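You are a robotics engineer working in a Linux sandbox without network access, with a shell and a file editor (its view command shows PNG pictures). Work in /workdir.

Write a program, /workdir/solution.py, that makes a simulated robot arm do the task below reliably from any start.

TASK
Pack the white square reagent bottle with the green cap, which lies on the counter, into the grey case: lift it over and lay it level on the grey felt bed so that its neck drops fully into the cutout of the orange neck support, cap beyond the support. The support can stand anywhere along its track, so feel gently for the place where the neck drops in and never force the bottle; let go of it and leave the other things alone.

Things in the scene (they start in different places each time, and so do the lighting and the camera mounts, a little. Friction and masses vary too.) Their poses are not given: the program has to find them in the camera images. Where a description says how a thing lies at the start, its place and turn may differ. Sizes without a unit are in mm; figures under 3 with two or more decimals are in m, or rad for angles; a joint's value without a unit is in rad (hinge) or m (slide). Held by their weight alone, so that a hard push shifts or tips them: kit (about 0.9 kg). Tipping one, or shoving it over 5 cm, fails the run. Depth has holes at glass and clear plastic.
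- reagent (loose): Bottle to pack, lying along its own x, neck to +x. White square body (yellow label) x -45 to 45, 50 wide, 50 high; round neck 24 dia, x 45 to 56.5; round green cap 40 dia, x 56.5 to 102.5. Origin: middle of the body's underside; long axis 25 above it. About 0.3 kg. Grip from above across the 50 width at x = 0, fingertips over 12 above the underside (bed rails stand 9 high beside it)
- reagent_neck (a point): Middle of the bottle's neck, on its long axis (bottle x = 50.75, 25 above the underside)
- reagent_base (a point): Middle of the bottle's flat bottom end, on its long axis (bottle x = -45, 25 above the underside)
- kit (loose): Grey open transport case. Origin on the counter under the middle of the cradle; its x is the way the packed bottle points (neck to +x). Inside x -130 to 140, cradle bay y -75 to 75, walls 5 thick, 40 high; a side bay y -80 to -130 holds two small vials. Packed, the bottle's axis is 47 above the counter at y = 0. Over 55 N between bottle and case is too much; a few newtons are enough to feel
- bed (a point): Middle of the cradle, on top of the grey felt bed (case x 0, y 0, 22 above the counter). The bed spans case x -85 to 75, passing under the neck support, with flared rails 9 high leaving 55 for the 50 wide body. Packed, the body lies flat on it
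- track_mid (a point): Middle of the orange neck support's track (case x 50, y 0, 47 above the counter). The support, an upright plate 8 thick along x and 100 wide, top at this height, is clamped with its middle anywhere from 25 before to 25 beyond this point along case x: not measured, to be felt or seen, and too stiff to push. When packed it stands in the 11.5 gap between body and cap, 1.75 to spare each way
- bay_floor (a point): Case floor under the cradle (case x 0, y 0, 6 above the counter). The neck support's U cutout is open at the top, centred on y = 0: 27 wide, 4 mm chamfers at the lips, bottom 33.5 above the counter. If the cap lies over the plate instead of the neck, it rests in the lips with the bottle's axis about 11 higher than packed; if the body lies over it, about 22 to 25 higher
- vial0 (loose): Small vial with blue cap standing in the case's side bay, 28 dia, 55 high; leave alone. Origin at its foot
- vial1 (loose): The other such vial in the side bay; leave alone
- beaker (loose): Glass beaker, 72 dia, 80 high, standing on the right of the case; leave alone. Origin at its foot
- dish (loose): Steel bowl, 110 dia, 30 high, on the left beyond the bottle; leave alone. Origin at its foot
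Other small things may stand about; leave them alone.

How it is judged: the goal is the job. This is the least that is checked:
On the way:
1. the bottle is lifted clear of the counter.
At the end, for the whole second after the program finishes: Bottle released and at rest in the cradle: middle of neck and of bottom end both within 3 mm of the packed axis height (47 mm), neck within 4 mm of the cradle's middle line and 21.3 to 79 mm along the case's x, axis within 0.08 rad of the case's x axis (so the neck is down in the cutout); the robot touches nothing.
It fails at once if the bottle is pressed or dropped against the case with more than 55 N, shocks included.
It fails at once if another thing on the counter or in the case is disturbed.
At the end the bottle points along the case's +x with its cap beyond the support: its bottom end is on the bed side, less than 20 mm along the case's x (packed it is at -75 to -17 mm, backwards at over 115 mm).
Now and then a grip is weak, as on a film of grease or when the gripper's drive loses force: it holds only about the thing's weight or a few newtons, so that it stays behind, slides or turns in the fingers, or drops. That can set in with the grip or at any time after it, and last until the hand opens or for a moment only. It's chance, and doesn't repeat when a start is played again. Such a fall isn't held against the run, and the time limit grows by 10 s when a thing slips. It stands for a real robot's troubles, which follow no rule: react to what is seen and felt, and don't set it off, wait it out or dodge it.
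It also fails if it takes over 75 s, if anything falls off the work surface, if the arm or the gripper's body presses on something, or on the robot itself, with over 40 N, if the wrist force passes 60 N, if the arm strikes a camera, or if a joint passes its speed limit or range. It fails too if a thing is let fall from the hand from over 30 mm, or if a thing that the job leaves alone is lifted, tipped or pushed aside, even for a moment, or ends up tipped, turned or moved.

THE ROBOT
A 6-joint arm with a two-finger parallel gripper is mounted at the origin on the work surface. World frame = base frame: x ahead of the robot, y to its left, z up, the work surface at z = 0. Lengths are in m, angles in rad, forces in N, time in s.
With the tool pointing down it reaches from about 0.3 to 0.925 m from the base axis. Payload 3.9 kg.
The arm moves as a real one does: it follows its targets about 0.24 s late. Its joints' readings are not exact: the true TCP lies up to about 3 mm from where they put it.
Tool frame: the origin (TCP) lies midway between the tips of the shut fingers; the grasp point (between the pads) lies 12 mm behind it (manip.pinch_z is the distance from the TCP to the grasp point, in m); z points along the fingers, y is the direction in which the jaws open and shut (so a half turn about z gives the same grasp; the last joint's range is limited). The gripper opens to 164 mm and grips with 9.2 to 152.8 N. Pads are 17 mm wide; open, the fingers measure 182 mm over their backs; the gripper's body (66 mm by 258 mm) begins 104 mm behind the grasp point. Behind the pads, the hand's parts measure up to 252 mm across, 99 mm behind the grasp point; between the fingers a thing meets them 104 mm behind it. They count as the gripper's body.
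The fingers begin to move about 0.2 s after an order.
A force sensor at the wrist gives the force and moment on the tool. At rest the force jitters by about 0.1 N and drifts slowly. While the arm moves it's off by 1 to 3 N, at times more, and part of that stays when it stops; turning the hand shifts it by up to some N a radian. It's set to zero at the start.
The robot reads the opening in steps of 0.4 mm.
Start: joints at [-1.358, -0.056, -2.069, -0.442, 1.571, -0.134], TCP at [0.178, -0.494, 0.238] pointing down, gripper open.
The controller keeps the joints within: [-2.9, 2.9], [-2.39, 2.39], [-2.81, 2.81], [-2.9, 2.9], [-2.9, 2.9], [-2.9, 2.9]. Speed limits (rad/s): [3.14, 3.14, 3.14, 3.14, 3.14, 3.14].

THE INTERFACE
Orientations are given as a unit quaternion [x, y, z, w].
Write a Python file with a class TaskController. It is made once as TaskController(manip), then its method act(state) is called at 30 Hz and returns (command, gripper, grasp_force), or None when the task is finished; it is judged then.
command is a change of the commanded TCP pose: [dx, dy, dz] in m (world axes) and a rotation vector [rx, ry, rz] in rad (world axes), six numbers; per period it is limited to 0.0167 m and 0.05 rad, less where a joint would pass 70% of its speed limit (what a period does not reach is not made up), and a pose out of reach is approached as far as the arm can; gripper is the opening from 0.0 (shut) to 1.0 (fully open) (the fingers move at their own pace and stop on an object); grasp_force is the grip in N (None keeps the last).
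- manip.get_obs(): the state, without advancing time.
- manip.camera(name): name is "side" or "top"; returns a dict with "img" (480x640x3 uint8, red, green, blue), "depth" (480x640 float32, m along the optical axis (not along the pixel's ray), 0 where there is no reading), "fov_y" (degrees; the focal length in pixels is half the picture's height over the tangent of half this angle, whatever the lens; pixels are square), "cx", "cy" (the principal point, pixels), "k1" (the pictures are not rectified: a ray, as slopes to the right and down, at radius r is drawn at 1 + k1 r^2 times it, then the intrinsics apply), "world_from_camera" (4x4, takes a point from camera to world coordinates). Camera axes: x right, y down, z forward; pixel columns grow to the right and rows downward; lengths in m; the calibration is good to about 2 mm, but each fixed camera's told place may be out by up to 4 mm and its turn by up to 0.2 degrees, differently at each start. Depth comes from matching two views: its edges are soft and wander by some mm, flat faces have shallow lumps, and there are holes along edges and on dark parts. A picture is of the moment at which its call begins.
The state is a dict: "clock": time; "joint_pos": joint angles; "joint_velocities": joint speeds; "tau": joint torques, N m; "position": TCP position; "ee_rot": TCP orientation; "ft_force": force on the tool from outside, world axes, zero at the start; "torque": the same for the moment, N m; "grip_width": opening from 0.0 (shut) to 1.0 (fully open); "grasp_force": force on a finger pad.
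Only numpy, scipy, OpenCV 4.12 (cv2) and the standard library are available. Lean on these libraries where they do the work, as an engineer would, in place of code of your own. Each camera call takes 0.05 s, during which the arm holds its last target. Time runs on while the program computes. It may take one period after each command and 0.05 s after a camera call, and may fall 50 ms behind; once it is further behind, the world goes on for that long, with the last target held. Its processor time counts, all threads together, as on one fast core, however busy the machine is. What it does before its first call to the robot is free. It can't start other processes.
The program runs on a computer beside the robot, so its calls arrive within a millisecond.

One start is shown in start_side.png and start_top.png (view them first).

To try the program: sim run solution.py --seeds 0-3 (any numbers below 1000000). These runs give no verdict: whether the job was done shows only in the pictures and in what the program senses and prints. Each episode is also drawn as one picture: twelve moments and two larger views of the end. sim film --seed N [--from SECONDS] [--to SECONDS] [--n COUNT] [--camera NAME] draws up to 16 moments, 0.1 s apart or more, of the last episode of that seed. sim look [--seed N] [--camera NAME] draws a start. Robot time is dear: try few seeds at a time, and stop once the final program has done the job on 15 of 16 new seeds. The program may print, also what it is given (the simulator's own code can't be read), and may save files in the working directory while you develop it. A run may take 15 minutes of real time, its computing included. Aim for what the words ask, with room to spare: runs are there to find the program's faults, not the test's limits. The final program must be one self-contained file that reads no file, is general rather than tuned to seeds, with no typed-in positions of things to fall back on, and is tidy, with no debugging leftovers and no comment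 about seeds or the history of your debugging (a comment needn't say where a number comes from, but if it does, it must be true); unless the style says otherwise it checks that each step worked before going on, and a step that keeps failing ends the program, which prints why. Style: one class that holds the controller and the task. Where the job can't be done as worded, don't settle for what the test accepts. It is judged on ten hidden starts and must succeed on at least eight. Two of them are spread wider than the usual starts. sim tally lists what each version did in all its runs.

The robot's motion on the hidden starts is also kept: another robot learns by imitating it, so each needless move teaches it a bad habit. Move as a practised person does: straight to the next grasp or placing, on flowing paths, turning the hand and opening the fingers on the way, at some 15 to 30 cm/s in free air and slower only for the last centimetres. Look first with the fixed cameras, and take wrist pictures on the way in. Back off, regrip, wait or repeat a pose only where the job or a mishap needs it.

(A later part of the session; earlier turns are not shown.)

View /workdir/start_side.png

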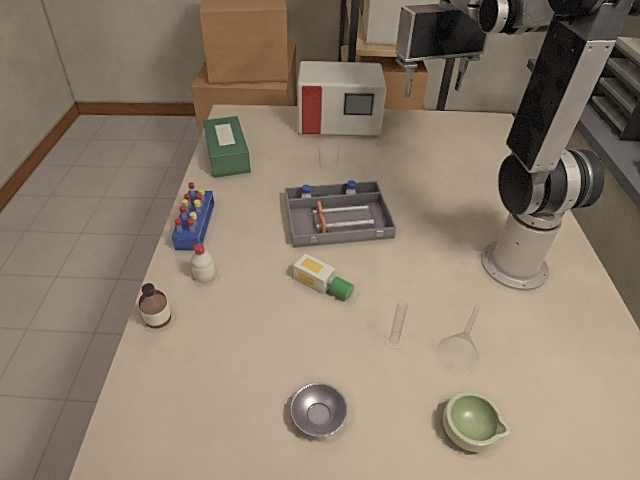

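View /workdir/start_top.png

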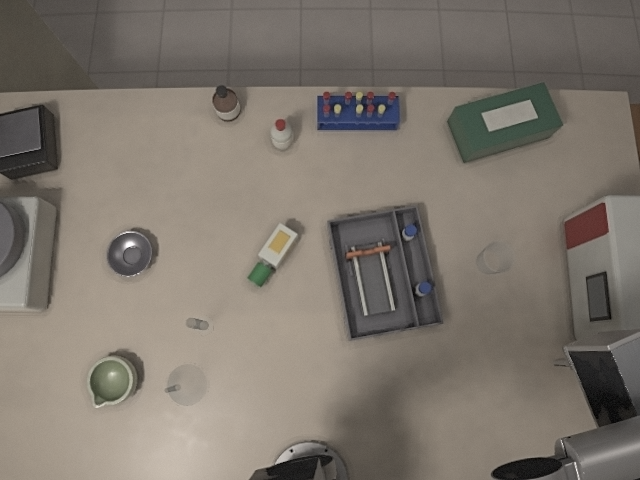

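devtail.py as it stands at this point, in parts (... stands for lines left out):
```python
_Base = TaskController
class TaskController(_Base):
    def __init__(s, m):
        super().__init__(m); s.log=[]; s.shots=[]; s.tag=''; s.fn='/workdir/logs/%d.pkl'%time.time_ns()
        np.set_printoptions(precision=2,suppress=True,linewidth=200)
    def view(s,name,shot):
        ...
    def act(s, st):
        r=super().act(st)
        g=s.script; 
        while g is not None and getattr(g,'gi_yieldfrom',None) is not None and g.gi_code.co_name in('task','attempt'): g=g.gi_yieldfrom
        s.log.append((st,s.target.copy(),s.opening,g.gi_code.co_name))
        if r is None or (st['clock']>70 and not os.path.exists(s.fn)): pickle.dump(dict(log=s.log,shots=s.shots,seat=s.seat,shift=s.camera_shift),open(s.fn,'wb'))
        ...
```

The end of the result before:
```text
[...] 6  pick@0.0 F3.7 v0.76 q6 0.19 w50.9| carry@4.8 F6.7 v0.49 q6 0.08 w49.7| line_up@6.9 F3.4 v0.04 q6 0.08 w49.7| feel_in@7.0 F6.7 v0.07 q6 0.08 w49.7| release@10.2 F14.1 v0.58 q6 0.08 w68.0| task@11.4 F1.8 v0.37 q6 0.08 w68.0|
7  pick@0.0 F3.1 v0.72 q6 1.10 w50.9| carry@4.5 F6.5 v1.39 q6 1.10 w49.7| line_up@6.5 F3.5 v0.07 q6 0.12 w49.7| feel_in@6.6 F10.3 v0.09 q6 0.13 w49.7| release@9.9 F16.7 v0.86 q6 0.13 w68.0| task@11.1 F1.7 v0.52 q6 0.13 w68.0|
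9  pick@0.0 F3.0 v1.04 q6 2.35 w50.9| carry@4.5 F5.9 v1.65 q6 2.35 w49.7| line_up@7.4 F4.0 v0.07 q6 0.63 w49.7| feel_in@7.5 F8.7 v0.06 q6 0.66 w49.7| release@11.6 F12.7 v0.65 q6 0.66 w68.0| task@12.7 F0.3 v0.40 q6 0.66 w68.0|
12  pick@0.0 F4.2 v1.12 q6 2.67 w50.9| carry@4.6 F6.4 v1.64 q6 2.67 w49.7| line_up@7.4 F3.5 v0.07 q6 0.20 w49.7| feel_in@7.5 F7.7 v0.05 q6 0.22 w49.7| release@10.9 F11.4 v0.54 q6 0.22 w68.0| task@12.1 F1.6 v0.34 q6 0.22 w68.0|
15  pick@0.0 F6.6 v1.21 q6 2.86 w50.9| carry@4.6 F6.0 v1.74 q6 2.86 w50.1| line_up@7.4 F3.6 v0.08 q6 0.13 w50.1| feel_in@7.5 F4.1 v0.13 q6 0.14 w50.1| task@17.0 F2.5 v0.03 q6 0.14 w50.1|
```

```bash
cd /workdir; python3 show.py 4 4.4 8.7 3;python3 show.py 15 4.2 7.5 3
cat > v.py <<'E'
import sys,pickle
from solution import *
rows=[]
for i in sys.argv[1:]:
    d=pickle.load(open(f'logs/s{i}.pkl','rb'));s=TaskController(None)
    for n,sh,c,h in d['shots'][2:]:
        if n=='top':continue
        v=s.view(n,sh);p=s.project(v,h[:3])[0]
        rows.append(cv2.warpAffine(v.img[:,:,::-1],np.c_[np.eye(2)*3,[250,200]-3*p],(500,500),flags=cv2.INTER_CUBIC))
while len(rows)%3: rows.append(rows[0]*0)
cv2.imwrite('pics/z.png',np.vstack([np.hstack(rows[k:k+3]) for k in range(0,len(rows),3)]))
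E
python3 v.py 4 15 9 6
```

View /workdir/pics/z.png

```text
4.47 pick     z 17.8 34.1 xy [ 1.1 -0.3] F [ 0.38  1.17 -1.71] T [ 0.23 -0.21 -0.04] w 83.9 g 0.0 q6 -2.86
4.58 pick     z 17.8 26.0 xy [ 0.9 -0.3] F [ 0.73  1.88 -1.06] T [ 0.3  -0.14  0.09] w 83.9 g 0.0 q6 -2.86
4.67 pick     z 17.8 21.8 xy [ 0.6 -0.3] F [ 1.04  1.2  -0.53] T [ 0.23 -0.18  0.03] w 83.9 g 0.0 q6 -2.86
4.78 pick     z 17.8 19.9 xy [ 0.5 -0.2] F [0.91 0.72 0.11] T [ 0.25 -0.13  0.05] w 82.4 g 0.0 q6 -2.86
4.88 pick     z 17.8 19.0 xy [ 0.4 -0.2] F [1.03 1.15 0.33] T [ 0.25 -0.23 -0.04] w 70.4 g 0.0 q6 -2.86
4.97 pick     z 17.8 18.6 xy [ 0.3 -0.2] F [-0.34 -1.43  1.01] T [-10.47   2.15   0.49] w 55.7 g 2.5 q6 -2.86
5.08 carry    z 19.0 18.6 xy [ 0.4 -0.1] F [-1.15  1.01  3.87] T [-2.02  4.98 -0.34] w 52.9 g 73.4 q6 -2.86
5.17 carry    z 26.6 18.5 xy [ 0.4 -0.1] F [-1.12  1.01  4.23] T [-2.12  5.04 -0.24] w 52.9 g 73.5 q6 -2.86
5.28 carry    z 42.0 18.8 xy [-0.5 -0.3] F [ 0.79  0.93 -4.91] T [ 0.42 -0.89 -0.07] w 52.9 g 73.6 q6 -2.86
5.38 carry    z 61.1 23.3 xy [-2.1 -0.3] F [-0.88  1.39 -5.87] T [0.27 0.03 0.08] w 52.9 g 73.6 q6 -2.86
5.47 carry    z 79.7 35.2 xy [-1.5  1.9] F [ 0.98  0.35 -5.94] T [ 0.3  -1.22  0.02] w 52.9 g 73.6 q6 -2.86
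5.58 carry    z 92.7 51.0 xy [-0.7  7.8] F [ 1.45  1.66 -4.13] T [ 0.82 -0.97  0.1 ] w 52.9 g 73.6 q6 -2.86
5.67 carry    z 97.6 67.6 xy [ 0.  15.9] F [ 1.32  1.31 -2.14] T [ 1.35 -0.86  0.21] w 52.9 g 73.6 q6 -2.84
5.78 carry    z 98.0 81.6 xy [ 0.6 22.2] F [ 0.35  0.93 -1.12] T [ 1.31 -0.91  0.23] w 52.9 g 73.6 q6 -2.79
5.88 carry    z 98.0 90.4 xy [ 1.1 25.5] F [-0.3   0.63 -3.62] T [ 0.81 -0.17  0.25] w 52.9 g 73.6 q6 -2.71
5.97 carry    z 98.0 95.2 xy [ 1.9 27.2] F [ 2.15  0.04 -3.42] T [ 0.47 -1.17  0.11] w 52.9 g 73.6 q6 -2.61
6.08 carry    z 98.0 96.9 xy [ 1.7 27.7] F [ 0.83  1.43 -3.5 ] T [ 0.09 -0.66  0.08] w 52.9 g 73.6 q6 -2.50
6.17 carry    z 98.0 97.4 xy [ 1.4 28. ] F [ 1.28  1.69 -4.91] T [ 0.19 -0.87  0.1 ] w 52.9 g 73.6 q6 -2.39
6.28 carry    z 98.0 97.5 xy [ 1.1 28. ] F [ 0.01  0.48 -4.55] T [ 0.06 -0.8   0.14] w 52.9 g 73.6 q6 -2.27
6.38 carry    z 98.0 97.7 xy [ 1.2 28.1] F [ 1.21  1.04 -4.43] T [-0.07 -0.76  0.13] w 52.9 g 73.6 q6 -2.15
6.47 carry    z 98.0 97.7 xy [ 1.2 28.1] F [ 0.89 -0.52 -4.75] T [-0.   -0.77  0.12] w 52.9 g 73.6 q6 -2.04
6.58 carry    z 98.0 97.8 xy [ 1.3 28.1] F [ 0.88  1.45 -4.85] T [-0.14 -0.7   0.13] w 52.9 g 73.6 q6 -1.92
6.67 carry    z 98.0 97.7 xy [ 1.2 28.1] F [ 1.39  0.23 -3.97] T [-0.21 -0.74  0.15] w 52.9 g 73.6 q6 -1.81
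6.78 carry    z 98.0 97.8 xy [ 1.2 28.3] F [ 0.66  0.88 -5.2 ] T [-0.5  -0.33  0.19] w 50.9 g 76.7 q6 -1.69
6.88 carry    z 98.0 97.7 xy [ 1.2 28.2] F [ 1.41  1.1  -4.56] T [-0.45 -0.48  0.08] w 50.9 g 76.7 q6 -1.58
6.97 carry    z 98.0 97.8 xy [ 1.3 28.3] F [ 2.99  0.18 -3.37] T [-0.41 -0.23  0.21] w 50.9 g 76.7 q6 -1.46
7.08 carry    z 98.0 97.7 xy [ 1.2 28.3] F [ 0.33 -0.06 -3.78] T [-0.54 -0.2   0.01] w 50.9 g 76.7 q6 -1.34
7.17 carry    z 98.0 97.7 xy [ 1.3 28.3] F [ 0.9  -0.05 -3.66] T [-0.49 -0.29  0.16] w 50.9 g 76.7 q6 -1.23
7.28 carry    z 98.0 97.8 xy [ 1.3 28.3] F [ 1.43  0.56 -3.15] T [-0.33 -0.17  0.2 ] w 50.9 g 76.7 q6 -1.11
7.38 carry    z 98.0 97.7 xy [ 1.3 28.4] F [ 0.43 -0.67 -4.55] T [-0.13 -0.14  0.17] w 50.9 g 76.7 q6 -1.00
7.47 carry    z 98.0 97.8 xy [ 1.4 28.3] F [ 0.93  1.03 -2.88] T [-0.29 -0.03  0.07] w 50.9 g 76.7 q6 -0.88
7.58 carry    z 97.9 97.8 xy [ 1.4 28.4] F [ 0.65  0.18 -2.86] T [-0.05 -0.03  0.14] w 50.9 g 76.7 q6 -0.77
7.67 carry    z 97.0 97.7 xy [ 1.4 28.4] F [ 2.09  1.34 -2.89] T [-0.17  0.08  0.18] w 50.9 g 76.7 q6 -0.65
7.78 carry    z 94.9 97.6 xy [ 1.4 28.4] F [ 1.71 -1.42 -3.55] T [-0.16  0.17 -0.03] w 50.9 g 76.7 q6 -0.54
7.88 carry    z 91.6 97.6 xy [ 1.7 28.3] F [ 3.08  0.34 -2.94] T [-0.03 -0.03  0.13] w 50.9 g 76.7 q6 -0.42
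7.97 carry    z 87.5 96.2 xy [ 1.7 26.1] F [ 0.36  0.86 -4.74] T [-0.19  0.28  0.06] w 50.9 g 76.7 q6 -0.31
8.07 carry    z 83.4 93.6 xy [ 1.5 20.6] F [ 0.68 -1.4  -4.57] T [-0.57  0.22 -0.08] w 50.9 g 76.7 q6 -0.19
8.18 carry    z 80.1 90.2 xy [ 1.  13.1] F [ 0.53 -2.18 -3.64] T [-1.01  0.28 -0.1 ] w 50.9 g 76.7 q6 -0.10
8.28 carry    z 78.0 86.5 xy [0.5 7. ] F [ 0.76 -0.17 -3.81] T [-0.98  0.33 -0.18] w 50.9 g 76.7 q6 -0.03
8.38 carry    z 77.1 83.1 xy [0.3 3.7] F [ 0.02 -0.04 -4.23] T [-0.42  0.29  0.03] w 50.9 g 76.7 q6 0.00
8.47 carry    z 77.0 80.5 xy [0.2 2. ] F [ 0.3   0.02 -3.98] T [-0.24  0.3   0.03] w 50.9 g 76.7 q6 0.02
8.57 line_up  z 77.0 78.8 xy [0.1 1.1] F [ 0.26 -0.4  -4.51] T [-0.08  0.21  0.12] w 50.9 g 76.7 q6 0.03
4.22 pick     z 17.1 22.2 xy [ 0.7 -0.1] F [-0.28  0.05 -0.88] T [-0.08  0.07 -0.03] w 83.9 g 0.0 q6 2.86
4.33 pick     z 17.1 19.7 xy [ 0.5 -0.1] F [-0.1  -0.96  0.08] T [-0.1  -0.09 -0.14] w 83.9 g 0.0 q6 2.86
4.42 pick     z 17.1 18.6 xy [ 0.4 -0.1] F [-0.17 -0.76  0.37] T [-0.14 -0.01 -0.01] w 74.8 g 0.0 q6 2.86
4.53 pick     z 17.1 18.0 xy [ 0.3 -0.1] F [ 2.08 -3.49 -0.24] T [-7.91 -7.59  0.13] w 60.5 g 1.8 q6 2.86
4.62 carry    z 17.2 17.9 xy [ 0.4 -0.1] F [-1.07 -0.9   3.43] T [-2.65  1.66  0.06] w 50.1 g 78.2 q6 2.86
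4.72 carry    z 20.0 17.9 xy [ 0.5 -0.1] F [-2.03 -0.95  5.58] T [-2.35  4.48 -0.2 ] w 50.1 g 78.2 q6 2.86
4.83 carry    z 30.4 17.9 xy [ 0.5 -0. ] F [ 1.04 -0.11  1.08] T [-0.41 -2.91  0.13] w 50.1 g 78.1 q6 2.86
4.92 carry    z 47.9 19.0 xy [-1.1 -0.4] F [ 0.99 -0.34 -5.13] T [ 0.19 -0.67  0.08] w 50.1 g 78.1 q6 2.86
5.03 carry    z 67.3 26.2 xy [-1.9  0.4] F [ 0.44 -0.47 -4.11] T [ 0.09 -0.29  0.04] w 50.1 g 78.1 q6 2.86
5.12 carry    z 84.8 39.7 xy [-0.4  7. ] F [ 0.25 -0.6  -3.46] T [ 0.28 -0.8   0.09] w 50.1 g 78.1 q6 2.86
5.22 carry    z 95.2 56.2 xy [ 1.7 20.5] F [ 0.57  0.52 -3.36] T [ 1.6  -0.81 -0.13] w 50.1 g 78.1 q6 2.85
5.33 carry    z 98.0 72.6 xy [ 4.2 35.3] F [ 0.36  0.88 -1.25] T [ 2.3  -0.85 -0.19] w 50.1 g 78.1 q6 2.81
5.42 carry    z 98.0 85.7 xy [ 6.8 45.6] F [ 0.56  0.75 -0.13] T [ 2.15 -1.36 -0.23] w 50.1 g 78.1 q6 2.72
5.53 carry    z 98.0 92.9 xy [ 7.9 50.7] F [-0.02  0.76 -2.32] T [ 1.12 -0.62 -0.07] w 50.1 g 78.1 q6 2.59
5.62 carry    z 98.0 95.9 xy [ 8.1 52.9] F [-0.28  0.6  -5.28] T [ 0.59 -0.45  0.09] w 50.1 g 78.1 q6 2.44
5.72 carry    z 98.0 96.9 xy [ 7.7 53.8] F [-0.13 -0.52 -4.02] T [ 0.43 -0.16 -0.07] w 50.1 g 78.1 q6 2.28
5.83 carry    z 98.0 97.4 xy [ 7.8 54.1] F [-0.64 -1.43 -3.04] T [ 0.4  -0.44 -0.08] w 50.1 g 78.1 q6 2.11
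5.92 carry    z 98.0 97.6 xy [ 7.9 54.3] F [ 0.12 -1.18 -4.72] T [ 0.43 -0.32  0.02] w 50.1 g 78.1 q6 1.94
6.03 carry    z 98.0 97.6 xy [ 7.9 54.4] F [-0.42  1.49 -3.16] T [ 0.21 -0.39 -0.05] w 50.1 g 78.1 q6 1.77
6.12 carry    z 98.0 97.7 xy [ 8.  54.5] F [-1.01  0.83 -2.91] T [ 0.28 -0.37 -0.08] w 50.1 g 78.1 q6 1.60
6.22 carry    z 98.0 97.7 xy [ 8.  54.5] F [ 0.45 -0.   -1.92] T [ 0.36 -0.21 -0.01] w 50.1 g 78.1 q6 1.42
6.33 carry    z 98.0 97.7 xy [ 8.  54.6] F [-0.42  1.41 -1.77] T [ 0.29 -0.07  0.07] w 50.1 g 78.1 q6 1.25
6.42 carry    z 97.9 97.7 xy [ 8.1 54.6] F [ 0.53 -1.71 -1.56] T [ 0.3  -0.02 -0.13] w 50.1 g 78.1 q6 1.08
6.53 carry    z 97.0 97.7 xy [ 8.1 54.6] F [ 0.68  1.05 -3.49] T [ 0.34 -0.1  -0.08] w 50.1 g 78.1 q6 0.90
6.62 carry    z 94.9 97.5 xy [ 8.2 54.7] F [-0.14  0.16 -2.96] T [0.23 0.03 0.04] w 50.1 g 78.1 q6 0.73
6.72 carry    z 91.6 97.3 xy [ 8.3 54.4] F [-0.84 -0.14 -2.06] T [ 0.32  0.   -0.04] w 50.1 g 78.1 q6 0.55
6.83 carry    z 87.5 96.0 xy [ 7.9 50.1] F [-0.23  1.39 -2.81] T [0.04 0.07 0.08] w 50.1 g 78.1 q6 0.38
6.92 carry    z 83.4 93.2 xy [ 6.1 39.3] F [-0.27 -0.16 -3.89] T [-0.84  0.32  0.21] w 50.1 g 78.1 q6 0.21
7.03 carry    z 80.1 89.6 xy [ 3.5 24.7] F [-2.18 -0.87 -2.49] T [-1.5   0.42  0.13] w 50.1 g 78.1 q6 0.07
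7.12 carry    z 78.0 86.0 xy [ 1.7 12.7] F [-0.24 -0.62 -3.55] T [-1.61  0.77  0.23] w 50.1 g 78.1 q6 -0.03
7.22 carry    z 77.1 82.9 xy [1. 6.] F [ 0.18 -1.04 -2.95] T [-1.16  0.17  0.1 ] w 50.1 g 78.1 q6 -0.09
7.33 carry    z 77.0 80.4 xy [0.5 2.8] F [-0.63 -0.58 -3.44] T [-0.39  0.36  0.09] w 50.1 g 78.1 q6 -0.11
7.42 line_up  z 77.0 78.8 xy [0.3 1.4] F [-0.36 -0.09 -3.54] T [-0.13  0.35  0.11] w 50.1 g 78.1 q6 -0.13
```

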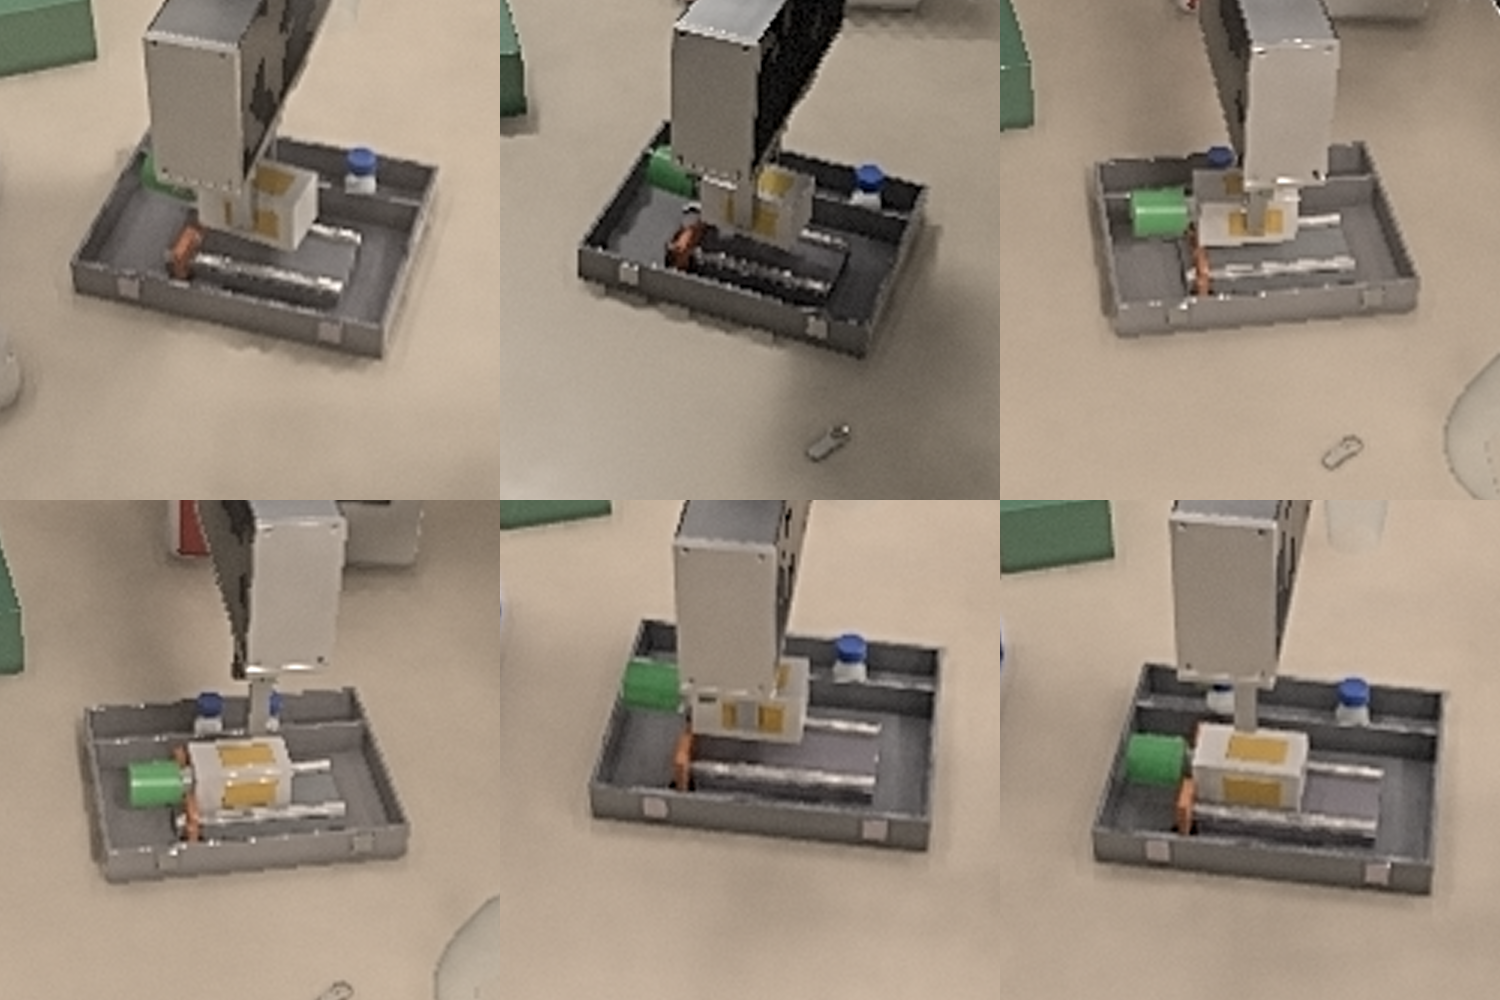

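```bash
cd /workdir; cat > edit.py <<'E'
s=open('solution.py').read()
a=s.index("# Robot\n");b=s.index("    # ------------------------------------------------------------------ finding things")
s=s[:a]+'''# Robot
MAX_OPENING = 164 * MM
MAX_STEP, MAX_TURN = 16 * MM, 0.048     # per period
WRIST_LIMIT = 2.87
LEAST_REACH = 0.35
FIRM_GRIP, LOOSE_GRIP = 80.0, 10.0
TIPS_BELOW_AXIS = 7 * MM
OPEN_WIDE, OPEN_NARROW = 84 * MM, 68 * MM

# Motion
SPEED, TURN_SPEED = 0.28, 1.35
CARRY_HEIGHT = 100 * MM                 # of the fingertips
CLEAR_HEIGHT = 170 * MM                 # of the fingertips; even a dangling bottle clears the case
HOVER = 37 * MM                         # above the seat; the body still clears the support
TRIES = 4


class Mishap(Exception):
    """A step went wrong in a way that another try may mend."""


class TaskController:
    def __init__(self, manip):
        self.manip = manip
        self.rays = {}
        self.camera_shift = {"top": np.zeros(3), "side": np.zeros(3)}
        self.state = self.target = self.start = self.arm_offset = None
        self.opening, self.grip_force = MAX_OPENING, FIRM_GRIP
        self.seat = None
        self.spot = None        # the bottle's first pose: a free place on the counter
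        self.holding = False
        self.flip = 0.0         # hand's yaw less the held bottle's: none or a half turn
        self.axis_height = 0.0  # of the held bottle's axis above the fingertips
        self.droop = 0.0        # how far the held bottle has turned cap down in the fingers
        self.script = self.task()

    def act(self, state):
        """Send the step towards the hand pose that the task asks for next."""
        self.state = state
        if self.target is None:
            self.start_arm()
        goal = next(self.script, None)
        if goal is None:
            return None
        step = goal - self.target
        step /= max(1, np.linalg.norm(step[:3]) / MAX_STEP, np.linalg.norm(step[3:]) / MAX_TURN)
        turn = self.rotation(self.target + step) * self.rotation(self.target).inv()
        self.target = self.target + step
        return np.r_[step[:3], turn.as_rotvec()], self.opening / MAX_OPENING, self.grip_force

    # ------------------------------------------------------------------ the task

    def task(self):
        for attempt in range(TRIES):
            try:
                bottle = (yield from self.look_again()) if self.spot is not None else self.survey()
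                if not self.is_packed(bottle):
                    yield from self.pack(bottle)
                print("The bottle is packed.")
                return
            except Mishap as mishap:
                print(f"Try {attempt + 1} at {self.state['clock']:.1f} s: {mishap}.")
            yield from self.let_go()
        print(f"Gave up after {TRIES} tries.")

    def pack(self, bottle):
        if not self.through_grasps(bottle):
            bottle = yield from self.turn_on_counter(bottle)
        yield from self.pick(bottle, min(self.through_grasps(bottle))[1])
        yield from self.carry()
        packed = yield from self.line_up()
        yield from self.feel_in(packed)
        yield from self.open_hand(OPEN_NARROW)
        yield from self.travel(self.target + 80 * MM * UP)
        yield from self.settle(15 * MM)
        if not self.is_packed(self.bottle_in_cradle()):
            raise Mishap("the released bottle does not lie in the cradle")

    def pick(self, bottle, flip):
        """Grip the body squarely from above, tilting the hand if the bottle lies askew."""
        tilt = np.clip(bottle[4:], -0.4, 0.4) * np.cos(flip)
        grasp = np.r_[bottle[:3], self.wrist_yaw(bottle, bottle[3] + flip), tilt]
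        grasp[:3] = self.place(grasp, -TIPS_BELOW_AXIS * UP[:3])
        self.opening, self.grip_force = OPEN_WIDE, FIRM_GRIP
        height = max(self.target[2], CARRY_HEIGHT)
        if self.on_open_counter(bottle):
            yield from self.travel(grasp, height, 75 * MM)
            yield from self.settle(12 * MM)
        else:
            self.opening = OPEN_NARROW
            above = np.r_[self.place(grasp, 45 * MM * UP[:3]), grasp[3:]]
            yield from self.travel(above, max(height, above[2] + 20 * MM), 20 * MM)
            yield from self.settle(3 * MM)
            if (yield from self.creep(grasp, 20 * MM, 6.0)) and self.target[2] > grasp[2] + 18 * MM:
                raise Mishap("something is in the way of the fingers")
        self.opening = 0.0
        for _ in range(45):
            yield self.target
            if self.state["grasp_force"] > 0.7 * FIRM_GRIP:
                break
        if abs(self.width() - WIDTH) > 3 * MM:
            raise Mishap("the fingers did not close squarely on the bottle")
        self.holding, self.flip, self.droop = True, flip, 0.0
        self.axis_height = self.local(self.hand(), bottle[:3])[2]

    def turn_on_counter(self, bottle):
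        """The last joint cannot span the turn to the seat in one grasp: lay the bottle down at a better heading."""
        for turn in sorted(np.arange(-0.6, 0.61, 0.05), key=abs):
            turned = self.spot + [0, 0, 0, turn, 0, 0]
            turned[:3] += self.place(self.spot, MIDDLE) - self.place(turned, MIDDLE)
            if self.through_grasps(turned, margin=0.06):
                break
        flip = min((0.0, np.pi), key=lambda flip: abs(self.wrist_angle(bottle, bottle[3] + flip)))
        yield from self.pick(bottle, flip)
        in_place = np.linalg.norm(bottle[:4] - self.spot[:4]) < 0.02
        yield from self.lay_down(turned, self.target[2] + 15 * MM if in_place else CARRY_HEIGHT)
        turned[3] = self.target[3] - flip
        if not self.through_grasps(turned):
            raise Mishap("the bottle's heading is still out of the wrist's reach")
        return turned

    def carry(self):
        """Bring the bottle over the seat, with a glance on the way up to see that it comes along level."""
        hover = np.r_[self.place(self.seat, -NECK), 0, 0, 0] + (HOVER - self.axis_height) * UP
        hover[3] = self.wrist_yaw(hover, self.seat[3] + self.flip)
        glance_at = self.state["position"][2] + 35 * MM
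        for goal in self.travel(hover, max(CARRY_HEIGHT, self.target[2] + 40 * MM)):
            if self.state["position"][2] > glance_at:
                glance_at = np.inf
                self.check_droop(*self.look("side"))
            yield goal
        yield from self.settle(3 * MM)

    def line_up(self):
        """Measure the bottle in the fingers and return the hand pose at which it is packed.

        The hand hides it from the top camera. One view cannot tell higher from farther, so the
        height comes from the arm, unless the result shows that the bottle has slid in the fingers.
        """
        hand, views = self.hand(), self.look("side")
        self.check_droop(views[0])
        held = self.held_pose(hand)
        start = held + [0, 0, 0, 0, self.droop * (self.droop > 0.15), 0]
        bottle, quality = self.fit(views, start, self.bottle_lines, [.01, .01, 0, 0, .05, 0], (6, 4, 2, 2))
        if abs(self.local(held, bottle[:3])[1]) > 8 * MM or quality < 0.5:
            bottle, quality = self.fit(views, start, self.bottle_lines, [.01, 0, .01, 0, .1, 0], (10, 6, 4, 2, 2))
        self.droop = bottle[4]
        if quality < 0.5 or abs(self.droop) > 0.2 or np.linalg.norm(bottle[:3] - held[:3]) > 20 * MM:
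            raise Mishap("the bottle has shifted in the fingers")
        packed = self.target.copy()
        if abs(self.droop) > 0.03:
            packed[4] = -self.droop * np.cos(self.flip)
            yield from self.travel(packed + 0.05 * abs(self.droop) * UP)
        neck = self.local(np.r_[hand[:3], packed[3], 0, 0], self.place(bottle, NECK))
        packed[:3] += self.seat[:3] - self.place(packed, neck)
        return packed

    def feel_in(self, packed):
        """Lower the bottle until it meets the bed; each earlier touch tells which way to shift it."""
        axes = self.rotation(self.seat).as_matrix()
        zero = self.state["ft_force"]
        aim = packed.copy()
        for _ in range(14):
            force = yield from self.lower(aim, zero)
            along, across, up = force @ axes
            height = self.state["position"][2] - packed[2]
            on_slope = abs(across) > 0.4 * abs(up)
            if height < 2.5 * MM or (height < 5.5 * MM and not on_slope):
                return
            if height > 9.5 * MM and self.is_packed(self.bottle_in_cradle()):
                return                                          # it has slid down into place
            shift = np.array([0, np.sign(across) * on_slope * 1.5 * MM, 0])
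            if abs(along) > max(abs(up), abs(across)):          # the support rubs on body or cap
                shift[0] = np.sign(along) * 1.5 * MM
            elif height > 18 * MM:                              # the body lies on the support
                shift[0] = -2.5 * MM
            elif height > 9.5 * MM or not on_slope:             # the cap lies in its lips
                shift[0] = 2.5 * MM
            aim[:3] += axes @ shift
            yield from self.travel(np.r_[aim[:2], self.target[2] + 1.5 * MM * bool(shift[0]), aim[3:]])
        raise Mishap("the neck did not drop into the cutout")

    def lower(self, packed, zero):
        """Sink towards the packed pose, slowest at the end, and return the force of the first touch."""
        while self.state["position"][2] > packed[2] - 8 * MM:
            step = packed - self.target
            step[:2] /= max(1, np.linalg.norm(step[:2]) / (30 * MM * DT))
            step[2] = -(16 if step[2] < -2 * MM else 5) * MM * DT
            yield self.target + step
            self.check_grip()
            if np.linalg.norm(self.state["ft_force"] - zero) > TOUCH:
                forces = [self.state["ft_force"] - zero]
                rest = self.target + (self.state["position"][2] - self.target[2]) * UP
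                for _ in range(3):
                    yield rest
                    forces.append(self.state["ft_force"] - zero)
                if np.linalg.norm(np.mean(forces, axis=0)) > 0.7 * TOUCH:
                    return np.mean(forces, axis=0)
        self.holding = False
        raise Mishap("no bed was felt under the bottle")

    def lay_down(self, bottle, height):
        """Lay the held bottle on the counter; if it droops, set its cap down and swing the body level."""
        flat = np.r_[bottle[:2], BODY[1, 2] - self.axis_height, self.wrist_yaw(bottle, bottle[3] + self.flip), 0, 0]
        heading = np.array([np.cos(flat[3] - self.flip), np.sin(flat[3] - self.flip), 0, 0, 0, 0])
        arc = [flat + CAP[1, 0] * ((1 - np.cos(angle)) * heading + np.sin(angle) * UP)
               for angle in np.linspace(np.clip(self.droop, 0, 1.5), 0, 6)]
        shifted = height > CARRY_HEIGHT
        yield from self.travel(arc[0] + (30 if shifted else 5) * MM * UP, height)
        yield from self.settle(3 * MM)
        if shifted:
            self.grip_force = LOOSE_GRIP
            for goal in arc[:-1]:
                if (yield from self.creep(goal, 50 * MM, 12.0)):
                    break
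        yield from self.creep(flat - 4 * MM * UP, 12 * MM, 3.0)
        yield from self.open_hand(OPEN_WIDE)

    def open_hand(self, opening):
        self.holding, self.opening = False, opening
        for _ in range(30):
            yield self.target
            if self.width() > WIDTH + 6 * MM:
                return
        raise Mishap("the fingers did not open")

    def let_go(self):
        """After a mishap: put the bottle back if it is still held, and raise the open hand."""
        if self.spot is None:
            return
        try:
            if self.holding:
                yield from self.lay_down(self.spot, CLEAR_HEIGHT)
            else:
                yield from self.open_hand(max(self.opening, OPEN_NARROW))
        except Mishap as mishap:
            print(f"While letting go: {mishap}.")
            self.holding, self.opening = False, OPEN_NARROW
        yield from self.travel(np.r_[self.target[:2], max(self.target[2], CLEAR_HEIGHT), self.target[3], 0, 0])
        yield from self.settle(15 * MM)

    def look_again(self):
        """Find the bottle after a mishap; unless it lies in plain view, move the arm out of the picture."""
        bottle = self.find_bottle(self.look("top", "side"))
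        if bottle is None or not self.on_open_counter(bottle):
            aside = self.start + 0.25 * (self.target - self.start)
            aside[3] = self.wrist_yaw(aside, self.target[3] - self.base_angle(self.target) + self.base_angle(aside))
            yield from self.travel(aside, aside[2])
            yield from self.settle(20 * MM)
            views = self.look("top", "side")
            bottle = self.find_bottle(views)
            seat, quality = self.fit_seat(views, self.seat)
            if quality > 0.5:
                self.seat = seat
        if bottle is None:
            raise Mishap("the bottle is not seen lying anywhere")
        return bottle

    # ------------------------------------------------------------------ checks

    def check_grip(self):
        if self.holding and self.width() < WIDTH - 5 * MM:
            self.holding = False
            raise Mishap("the bottle slipped out of the fingers")

    def check_droop(self, view):
        """Tell from the cap, if it shows, how far the bottle has turned in the fingers."""
        held = self.held_pose(self.hand())
        cap = self.local(held, self.cap_centres(view, self.cloud(view)[self.green(view)]))
        cap = cap[(abs(cap[:, 1]) < 30 * MM) & (np.linalg.norm(cap, axis=1) < 150 * MM)]
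        if len(cap) > 30:
            ahead, _, above = np.median(cap, axis=0)
            self.droop = np.arctan2(-above, ahead)
            if self.droop > 0.3:
                raise Mishap("the bottle has turned in the fingers")

    def is_packed(self, bottle):
        if bottle is None:
            return False
        neck, base = self.local(self.seat, self.place(bottle, np.array([NECK, BASE])))
        return np.abs([*neck, *base[1:]]).max() < 4.5 * MM and base[0] < 0

    def on_open_counter(self, bottle):
        """Whether the bottle lies flat on the counter with room for the fingers beside the case."""
        x, y, _ = self.local(self.seat, bottle[:3])
        beside_case = x < -255 * MM or x > 170 * MM or y < -185 * MM or y > 130 * MM
        return beside_case and not bottle[4:].any()

    # ------------------------------------------------------------------ the arm

    def start_arm(self):
        """Take the hand's pose as the first target, and the arm plane's offset from the base axis."""
        x, y, _ = self.state["position"]
        base = self.state["joint_pos"][0]
        self.arm_offset = y * np.cos(base) - x * np.sin(base)
        self.target = self.start = self.hand()

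    def hand(self):
        """The hand's measured pose, its yaw unwrapped as the last joint has it."""
        pointing_down = Rotation.from_quat(self.state["ee_rot"]) * Rotation.from_euler("x", np.pi)
        yaw, pitch, roll = pointing_down.as_euler("ZYX")
        joints = self.state["joint_pos"]
        near = joints[0] - joints[5]
        return np.r_[self.state["position"], near + self.wrap(yaw - near), pitch, roll]

    def held_pose(self, hand):
        """Where the bottle would be if it lay level in the fingers as it was gripped."""
        return np.r_[hand[:3], hand[3] - self.flip, 0, 0] + self.axis_height * UP

    def width(self):
        return self.state["grip_width"] * MAX_OPENING

    def base_angle(self, pose):
        """The first joint's angle with the hand at a pose."""
        return np.arctan2(pose[1], pose[0]) - np.arcsin(self.arm_offset / np.hypot(*pose[:2]))

    def wrist_angle(self, pose, yaw):
        """The last joint's angle with the hand at a place and yaw."""
        return self.wrap(self.base_angle(pose) - yaw)

    def wrist_yaw(self, pose, yaw):
        """The yaw nearest to the wanted one that the last joint can give at a place."""
        return self.base_angle(pose) - np.clip(self.wrist_angle(pose, yaw), -WRIST_LIMIT, WRIST_LIMIT)

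    def through_grasps(self, bottle, margin=0.0):
        """(turning needed, flip) of each grasp that the last joint can take from the bottle to the seat."""
        grasps = []
        for flip in (0.0, np.pi):
            at_bottle = self.wrist_angle(bottle, bottle[3] + flip)
            at_seat = self.wrist_angle(self.place(self.seat, -NECK), self.seat[3] + flip)
            if abs(at_bottle) < WRIST_LIMIT - margin and abs(at_seat) < WRIST_LIMIT - 0.02:
                # Turning on the long way in takes no extra time, so it counts for less.
                grasps.append((0.5 * abs(at_bottle - self.state["joint_pos"][5]) + abs(at_seat - at_bottle), flip))
        return grasps

    @staticmethod
    def ramp(duration, ease):
        """Progress from 0 to 1 per period: steady speed with soft ends, each `ease` seconds long."""
        t = (np.arange(np.ceil((duration + ease) / DT)) + 0.5) * DT
        speed = np.sin(np.pi / 2 * np.clip(np.minimum(t, t[-1] + DT / 2 - t) / ease, 0, 1)) ** 2
        return np.cumsum(speed) / speed.sum()

    def travel(self, goal, height=None, arrive_above=0.0):
        """Move straight to the goal or, given a height, rise to it, cross over and come down in one flow.

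        The crossing ends `arrive_above` over the goal, so that the last stretch is straight down.
        """
        start = self.target
        across = goal - start
        if height is None:
            duration = max(np.linalg.norm(across[:3]) / 0.2, np.abs(across[3:]).max() / 0.6, 0.15)
            legs = [(0, across, self.ramp(duration, min(duration, 0.35)))]
        else:
            across[2] = 0
            rise, drop = height - start[2], height - goal[2]
            wrist_turn = across[3] - self.base_angle(goal) + self.base_angle(start)
            turn = max(np.linalg.norm(across[3:]), 0.8 * abs(wrist_turn))
            rising = self.ramp(max(rise / 0.2, 0.35), 0.35)
            crossing = self.ramp(max(np.linalg.norm(across[:2]) / SPEED, turn / TURN_SPEED, 0.4), 0.4)
            dropping = self.ramp(max(drop / 0.22, 0.4), 0.4)
            cross_at = np.searchsorted(rising * rise, max(rise - 45 * MM, 0.4 * rise))
            overlap = np.searchsorted(dropping * drop, drop - (arrive_above or 0.25 * drop))
            drop_at = max(cross_at + len(crossing) - overlap, len(rising) * (rise > MM))
            path = start[:2] + crossing[:, None] * across[:2]
            nearest = path[np.linalg.norm(path, axis=1).argmin()]
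            bow = np.r_[nearest * max(LEAST_REACH / np.linalg.norm(nearest) - 1, 0), 0, 0, 0, 0]
            legs = [(0, rise * UP, rising), (cross_at, across, crossing), (drop_at, -drop * UP, dropping),
                    (cross_at, bow, 4 * crossing * (1 - crossing))]
        for k in range(max(first + len(progress) for first, _, progress in legs)):
            yield start + sum(change * progress[min(k - first, len(progress) - 1)]
                              for first, change, progress in legs if k >= first)
            self.check_grip()

    def creep(self, goal, speed, limit):
        """Move slowly towards the goal; stop and return True if the force grows by the limit."""
        start, zero = self.target, self.state["ft_force"]
        steps = int(np.linalg.norm(goal[:3] - start[:3]) / (speed * DT)) + 1
        for pose in np.linspace(start, goal, steps + 1)[1:]:
            yield pose
            if np.linalg.norm(self.state["ft_force"] - zero) > limit:
                yield np.r_[self.state["position"], pose[3:]]
                return True
        return False

    def settle(self, tolerance):
        """Let the arm catch up with its target."""
        for _ in range(30):
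            error = self.hand() - self.target
            if np.linalg.norm(error[:3]) + 0.08 * np.abs(error[3:]).max() < tolerance:
                return
            yield self.target
            self.check_grip()
        self.target = self.hand()
        if self.holding or self.target[2] < CARRY_HEIGHT:
            raise Mishap("the arm did not reach its target")

'''+s[b:]
s=s.replace("WIDTH = 50 * MM\n","MIDDLE = np.array([29, 0, 0]) * MM\nWIDTH = 50 * MM\n").replace("TRIES = 4\n","TOUCH = 2.0                             # N\nTRIES = 4\n")
a=s.index("    def find_seat(");b=s.index("    def rough_seat(")
s=s[:a]+'''    def survey(self):
        """The first look: find the seat and return the bottle's pose."""
        views = self.look("top", "side")
        self.find_seat(views)
        self.spot = self.find_bottle(views)
        if self.spot is None:
            raise Mishap("the bottle is not in view")
        return self.spot

    def find_seat(self, views):
        """Find the seat, and shift the cameras to agree on it and on the counter's height."""
        for view in views:
            x, y, z = self.cloud(view)[::3, ::3].reshape(-1, 3).T
            counter = (abs(z) < 15 * MM) & (x > 0.3) & (np.hypot(x, y) < 0.75) & (abs(y) < x)
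            self.shift_camera(view, [0, 0, -np.median(z[counter])])
        rough = self.rough_seat(views[0])
        if rough is None:
            raise Mishap("the case is not in view")
        seats, qualities = zip(*(self.fit_seat([view], rough) for view in views))
        if min(qualities) < 0.4:
            raise Mishap("the rails and the neck support are not seen clearly")
        self.seat = np.mean(seats, axis=0)
        self.seat[3] = np.average([seat[3] for seat in seats], weights=[3, 1])
        for view, seat in zip(views, seats):
            self.shift_camera(view, self.seat[:3] - seat[:3])

    def fit_seat(self, views, guess):
        seat, _ = self.fit(views, guess, self.seat_stripes, [.01, .01, 0, .05, 0, 0], (7, 4, 2))
        return self.fit(views, seat, self.seat_lines, [.003, .003, 0, .02, 0, 0], (1.5, 1.5))

'''+s[b:]
a=s.index("    def find_bottle(");b=s.index("    @staticmethod\n    def blobs")
s=s[:a]+'''    def find_bottle(self, views):
        """The pose of the bottle wherever it lies, or None."""
        score, rough = max((self.rough_bottle(view) for view in views), key=lambda found: found[0])
        if score < 0.45:
            return None
        if rough[2] < BODY[1, 2] + 8 * MM and abs(rough[4]) < 0.15:
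            flat = np.r_[rough[:2], BODY[1, 2], rough[3], 0, 0]
            bottle, quality = self.fit(views, flat, self.bottle_lines, [.01, .01, 0, .1, 0, 0], (6, 4, 2, 2))
            if quality > 0.55:
                return bottle
        fits = [self.fit(views, np.r_[rough[:5], roll], self.bottle_lines, [.01, .01, .01, .1, .1, .2], (6, 4, 2, 2))
                for roll in (0, -0.5, 0.5)]
        bottle, quality = max(fits, key=lambda fit: fit[1])
        bottle[5] = self.wrap(4 * bottle[5]) / 4
        return bottle if quality > 0.45 else None

    def bottle_in_cradle(self):
        """The bottle's pose from the side camera, taking it to lie on the cradle's middle line, or None."""
        guess = np.r_[self.place(self.seat, -NECK), self.seat[3:]]
        bottle, quality = self.fit(self.look("side"), guess, self.bottle_lines, [.01, 0, .01, 0, .1, 0], (6, 4, 2, 2))
        return bottle if quality > 0.55 else None

    def rough_bottle(self, view):
        """Swing the body round each green blob of the cap's size until its top matches the depth."""
        points = self.cloud(view)
        angles = np.mgrid[-np.pi:np.pi:0.06, -0.6:0.61:0.1].reshape(2, -1).T
        turns = Rotation.from_euler("ZY", angles).as_matrix()
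        top = np.mgrid[-40:41:16, -18:19:12, 25:26].reshape(3, -1).T * MM - CAP.mean(axis=0)
        best = 0.0, None
        for blob in self.blobs(self.green(view) & (points[..., 2] > 10 * MM) & (points[..., 2] < 0.12), 80, 1000):
            cap = self.cap_centres(view, points[blob]).mean(axis=0)
            pixels, depth = self.project(view, cap + top @ turns.transpose(0, 2, 1))
            seen = cv2.remap(view.depth, pixels.astype(np.float32), None, cv2.INTER_NEAREST)
            origins = cap - turns @ CAP.mean(axis=0)
            score = np.exp(-0.5 * ((seen - depth) / (8 * MM)) ** 2).mean(axis=1) * (origins[:, 2] > 12 * MM)
            k = score.argmax()
            if score[k] > best[0]:
                best = score[k], np.r_[origins[k], angles[k], 0]
        return best

    @staticmethod
    def green(view):
        return (cv2.inRange(cv2.cvtColor(view.img, cv2.COLOR_RGB2HSV), (42, 40, 25), (80, 255, 255)) > 0) & (view.depth > 0)

    @staticmethod
    def cap_centres(view, surface):
        """Points seen on the cap, pushed along their rays to about its axis."""
        rays = surface - view.eye
        return surface + 14 * MM * rays / np.linalg.norm(rays, axis=1, keepdims=True)

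'''+s[b:]
s=s.replace('''        """Refine a pose whose parts may be off by about `spread`; also give the share of samples that agree."""
        freedom = np.diag(spread)[np.flatnonzero(spread)]
''','''        """Refine a pose whose parts may be off by about `spread`, its x and y taken along and across the thing.

        Returns the pose and the share of the visible samples that agree with it.
        """
        freedom = np.diag(spread)[np.flatnonzero(spread)]
        freedom[:, :3] = Rotation.from_euler("z", guess[3]).apply(freedom[:, :3])
''').replace("        self.M = matches\n","")
open('solution.py','w').write(s)
E
python3 edit.py
cat > devtail.py <<'E'

import pickle, time, os, json
_Base = TaskController
CFG=json.load(open('/workdir/cfg.json'))
class TaskController(_Base):
    def __init__(s, m):
        super().__init__(m); s.log=[]; s.shots=[]; s.fn='/workdir/logs/%d.pkl'%time.time_ns(); s.t0=None; s.n=0
        np.set_printoptions(precision=1,suppress=True,linewidth=200)
    def view(s,name,shot):
        s.shots.append((name,shot,s.state['clock'],s.hand())); return super().view(name,shot)
    def act(s, st):
        r=super().act(st)
        g=s.script
        while getattr(g,'gi_yieldfrom',None) is not None and g.gi_code.co_name in('task','pack'): g=g.gi_yieldfrom
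        s.log.append((st,s.target.copy(),s.opening,g.gi_code.co_name))
        if r is None or (st['clock']>70 and not os.path.exists(s.fn)): pickle.dump(dict(log=s.log,shots=s.shots,seat=s.seat,shift=s.camera_shift),open(s.fn,'wb'))
        if s.holding and s.t0 is None: s.t0=st['clock']
        if r is not None and 'open' in CFG and s.t0 and 0<=st['clock']-s.t0-CFG['open'][0]<CFG['open'][1]: r=(r[0],CFG['open'][2]/164,r[2])
        return r
    def fit(s,views,guess,model,spread,reaches):
        p,q=super().fit(views,guess,model,spread,reaches)
        if CFG.get('v') or (len(views)==1 and model==s.bottle_lines):
            print('  fit %.1f'%s.state['clock'],model.__name__,len(views),np.r_[s.local(guess,p[:3]),(p-guess)[3:]]*1e3,'q %.2f'%q,'droop %.2f'%s.droop, p*1e3 if len(views)>1 else '')
        return p,q
    def line_up(s):
        p=yield from super().line_up()
        if 'off' in CFG and not s.n: p[:3]+=s.rotation(s.seat).apply(np.array(CFG['off'])*MM)
        s.n+=1
        return p
    def lower(s,packed,zero):
        f=yield from super().lower(packed,zero)
        print('  touch %.1f h %.1f'%(s.state['clock'],(s.state['position'][2]-packed[2])*1e3),f@s.rotation(s.seat).as_matrix())
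        return f
E
cat > go.sh <<'E'
#!/bin/bash
cd /workdir; mkdir -p logs; cat solution.py devtail.py > dev.py; echo "${CFG:-{\}}" > cfg.json
for i in "$@"; do sim run dev.py --seeds $i | grep -v -e '^1 run' -e printed: | sed 's/(forces smoothed.*limit)//'; f=$(ls logs/1???????????*.pkl 2>/dev/null); [ -n "$f" ] && mv $f logs/s$i.pkl; done
E
cat > t.py <<'E'
from common import load
from solution import *
import time,pickle
np.set_printoptions(precision=1,suppress=True,linewidth=200)
class M:
    def camera(s,n): return s.d[n]
class T(TaskController):
    def fit(s,*a):
        r=super().fit(*a); s.q.append(round(float(r[1]),2)); return r
for i in range(16):
    d=load(i);m=M();m.d={n:d[n][0] for n in('top','side')};s=T(m);s.q=[];t=time.process_time();b=s.survey()
    print(i,b*1e3,s.q,s.on_open_counter(b),'%.2f'%(time.process_time()-t),end=' ')
    if i in(0,1,2,3,5,8,6,7,9,12):
        L=pickle.load(open(f'logs/s{i}.pkl','rb'));m.d={x[0]:x[1] for x in L['shots'][-2:]};s.q=[]
        for b in(s.bottle_in_cradle(),s.find_bottle(s.look('top','side'))):
            print(None if b is None else s.local(s.seat,s.place(b,np.array([NECK,BASE]))).ravel()[[0,1,2,4,5]]*1e3,end=' ')
        print(s.q,end='')
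    print()
E
python3 t.py; ./go.sh 4 15
```

```text
0 [ 525.7  308.2   25.  -903.1    0.     0. ] [1.0, 1.0, 0.99, 1.0, 0.82] True 0.22 [ 1.  -0.   0.9 -0.   0.1] [-3.9 13.2 11.6 32.5 22.5] [0.73, 0.52, 0.49, 0.55]
1 [555.8 257.3  25.  513.2   0.    0. ] [1.0, 0.99, 1.0, 1.0, 0.73] True 0.21 [ 1.2  0.   2.1  0.  -0.8] [ 0.2  1.7  1.6 11.5  0.6] [0.73, 0.61, 0.64, 0.54]
2 [537.4 282.5  25.  891.8   0.    0. ] [1.0, 0.97, 1.0, 0.97, 0.87] True 0.20 [  2.8   0.   -3.4   0.  -10.1] [ 0.6 -0.1  1.5  0.2  1.1] [0.59, 0.6, 0.75, 0.7]
3 [635.8 137.   25.  993.    0.    0. ] [1.0, 0.99, 1.0, 1.0, 0.88] True 0.20 [0.8 0.  1.5 0.  0.6] [ 0.2 -2.5 -1.9  2.4 -3.3] [0.79, 0.62, 0.71, 0.72]
4 [  582.1   185.1    25.  -3008.9     0.      0. ] [1.0, 1.0, 0.99, 1.0, 0.67] True 0.23 
5 [  506.2   246.4    25.  -1330.5     0.      0. ] [1.0, 0.97, 1.0, 1.0, 0.73] True 0.22 [ 1.4 -0.  -0.2  0.  -2.4] [-0.3  9.8  7.4  9.6  0.2] [0.76, 0.62, 0.49, 0.61]
6 [540.6 268.8  25.  325.7   0.    0. ] [1.0, 1.0, 0.88, 0.88, 0.78] True 0.23 [ 1.8 -0.   2.2 -0.   0.1] [ 1.9 30.9 31.1 51.6 47.1] [0.79, 0.64, 0.45, 0.47]
7 [ 552.5  153.5   25.  -958.9    0.     0. ] [1.0, 0.97, 1.0, 1.0, 0.77] True 0.22 [ 1.2 -0.   0.4 -0.  -1.1] [ 0.7  4.5  4.4 26.8 24. ] [0.76, 0.64, 0.55, 0.6]
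8 [ 451.   117.1   25.  -559.6    0.     0. ] [0.96, 0.96, 0.97, 0.97, 0.74] True 0.22 [ 0.9 -0.   0.9 -0.   1.3] [ 0.1 -4.5 -2.6 -4.5 -2. ] [0.81, 0.83, 0.64, 0.75]
9 [  579.1   136.9    25.  -2231.5     0.      0. ] [1.0, 0.99, 1.0, 1.0, 0.7] True 0.24 [ 1.6  0.   1.3  0.  -0.4] [2.2 3.9 3.5 9.6 1.4] [0.74, 0.58, 0.64, 0.64]
10 [  478.3   193.     25.  -1927.2     0.      0. ] [1.0, 1.0, 1.0, 1.0, 0.79] True 0.22 
11 [ 422.8  347.9   25.  -706.6    0.     0. ] [1.0, 0.96, 0.96, 0.96, 0.7] True 0.23 
12 [  642.3   130.5    25.  -2567.2     0.      0. ] [1.0, 0.96, 1.0, 1.0, 0.73] True 0.23 [ 0.6 -0.   0.5  0.   1.1] [-0.6  2.8  2.9  8.2  8.2] [0.8, 0.68, 0.61, 0.61]
13 [617.4 187.   25.  732.4   0.    0. ] [1.0, 0.94, 1.0, 1.0, 0.78] True 0.22 
14 [  469.5   332.8    25.  -2119.6     0.      0. ] [1.0, 0.96, 1.0, 1.0, 0.76] True 0.22 
15 [  543.7   199.8    25.  -2763.8     0.      0. ] [1.0, 0.95, 1.0, 1.0, 0.76] True 0.22 
seed 4: ran (20.27 s, 0.15 s of it while the program computed)
  peaks : {'wrist_N': 8.39, 'joint_speed': 0.43}
      fit 15.0 bottle_lines 1 [-7.5  0.1  0.   0.  -4.9  0. ] q 0.83 droop 0.10 
      touch 17.8 h 0.6 [-1.1  0.5  5.6]
      fit 18.9 bottle_lines 1 [ 0.6  0.   0.5  0.  -4.3  0. ] q 0.80 droop -0.00 
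    The bottle is packed.
seed 4 drawn, picture: /workdir/pics/film_33_4.png
seed 15: ran (19.66 s, 0.11 s of it while the program computed)
  peaks : {'wrist_N': 12.29, 'joint_speed': 0.53}
      fit 14.3 bottle_lines 1 [-7.7  3.8  0.   0.   0.2  0. ] q 0.78 droop 0.05 
      touch 17.2 h 0.3 [-2.2  0.5  6.5]
      fit 18.3 bottle_lines 1 [ 0.7  0.   0.8  0.  -1.8  0. ] q 0.80 droop 0.00 
    The bottle is packed.
seed 15 drawn, picture: /workdir/pics/film_34_15.png
```

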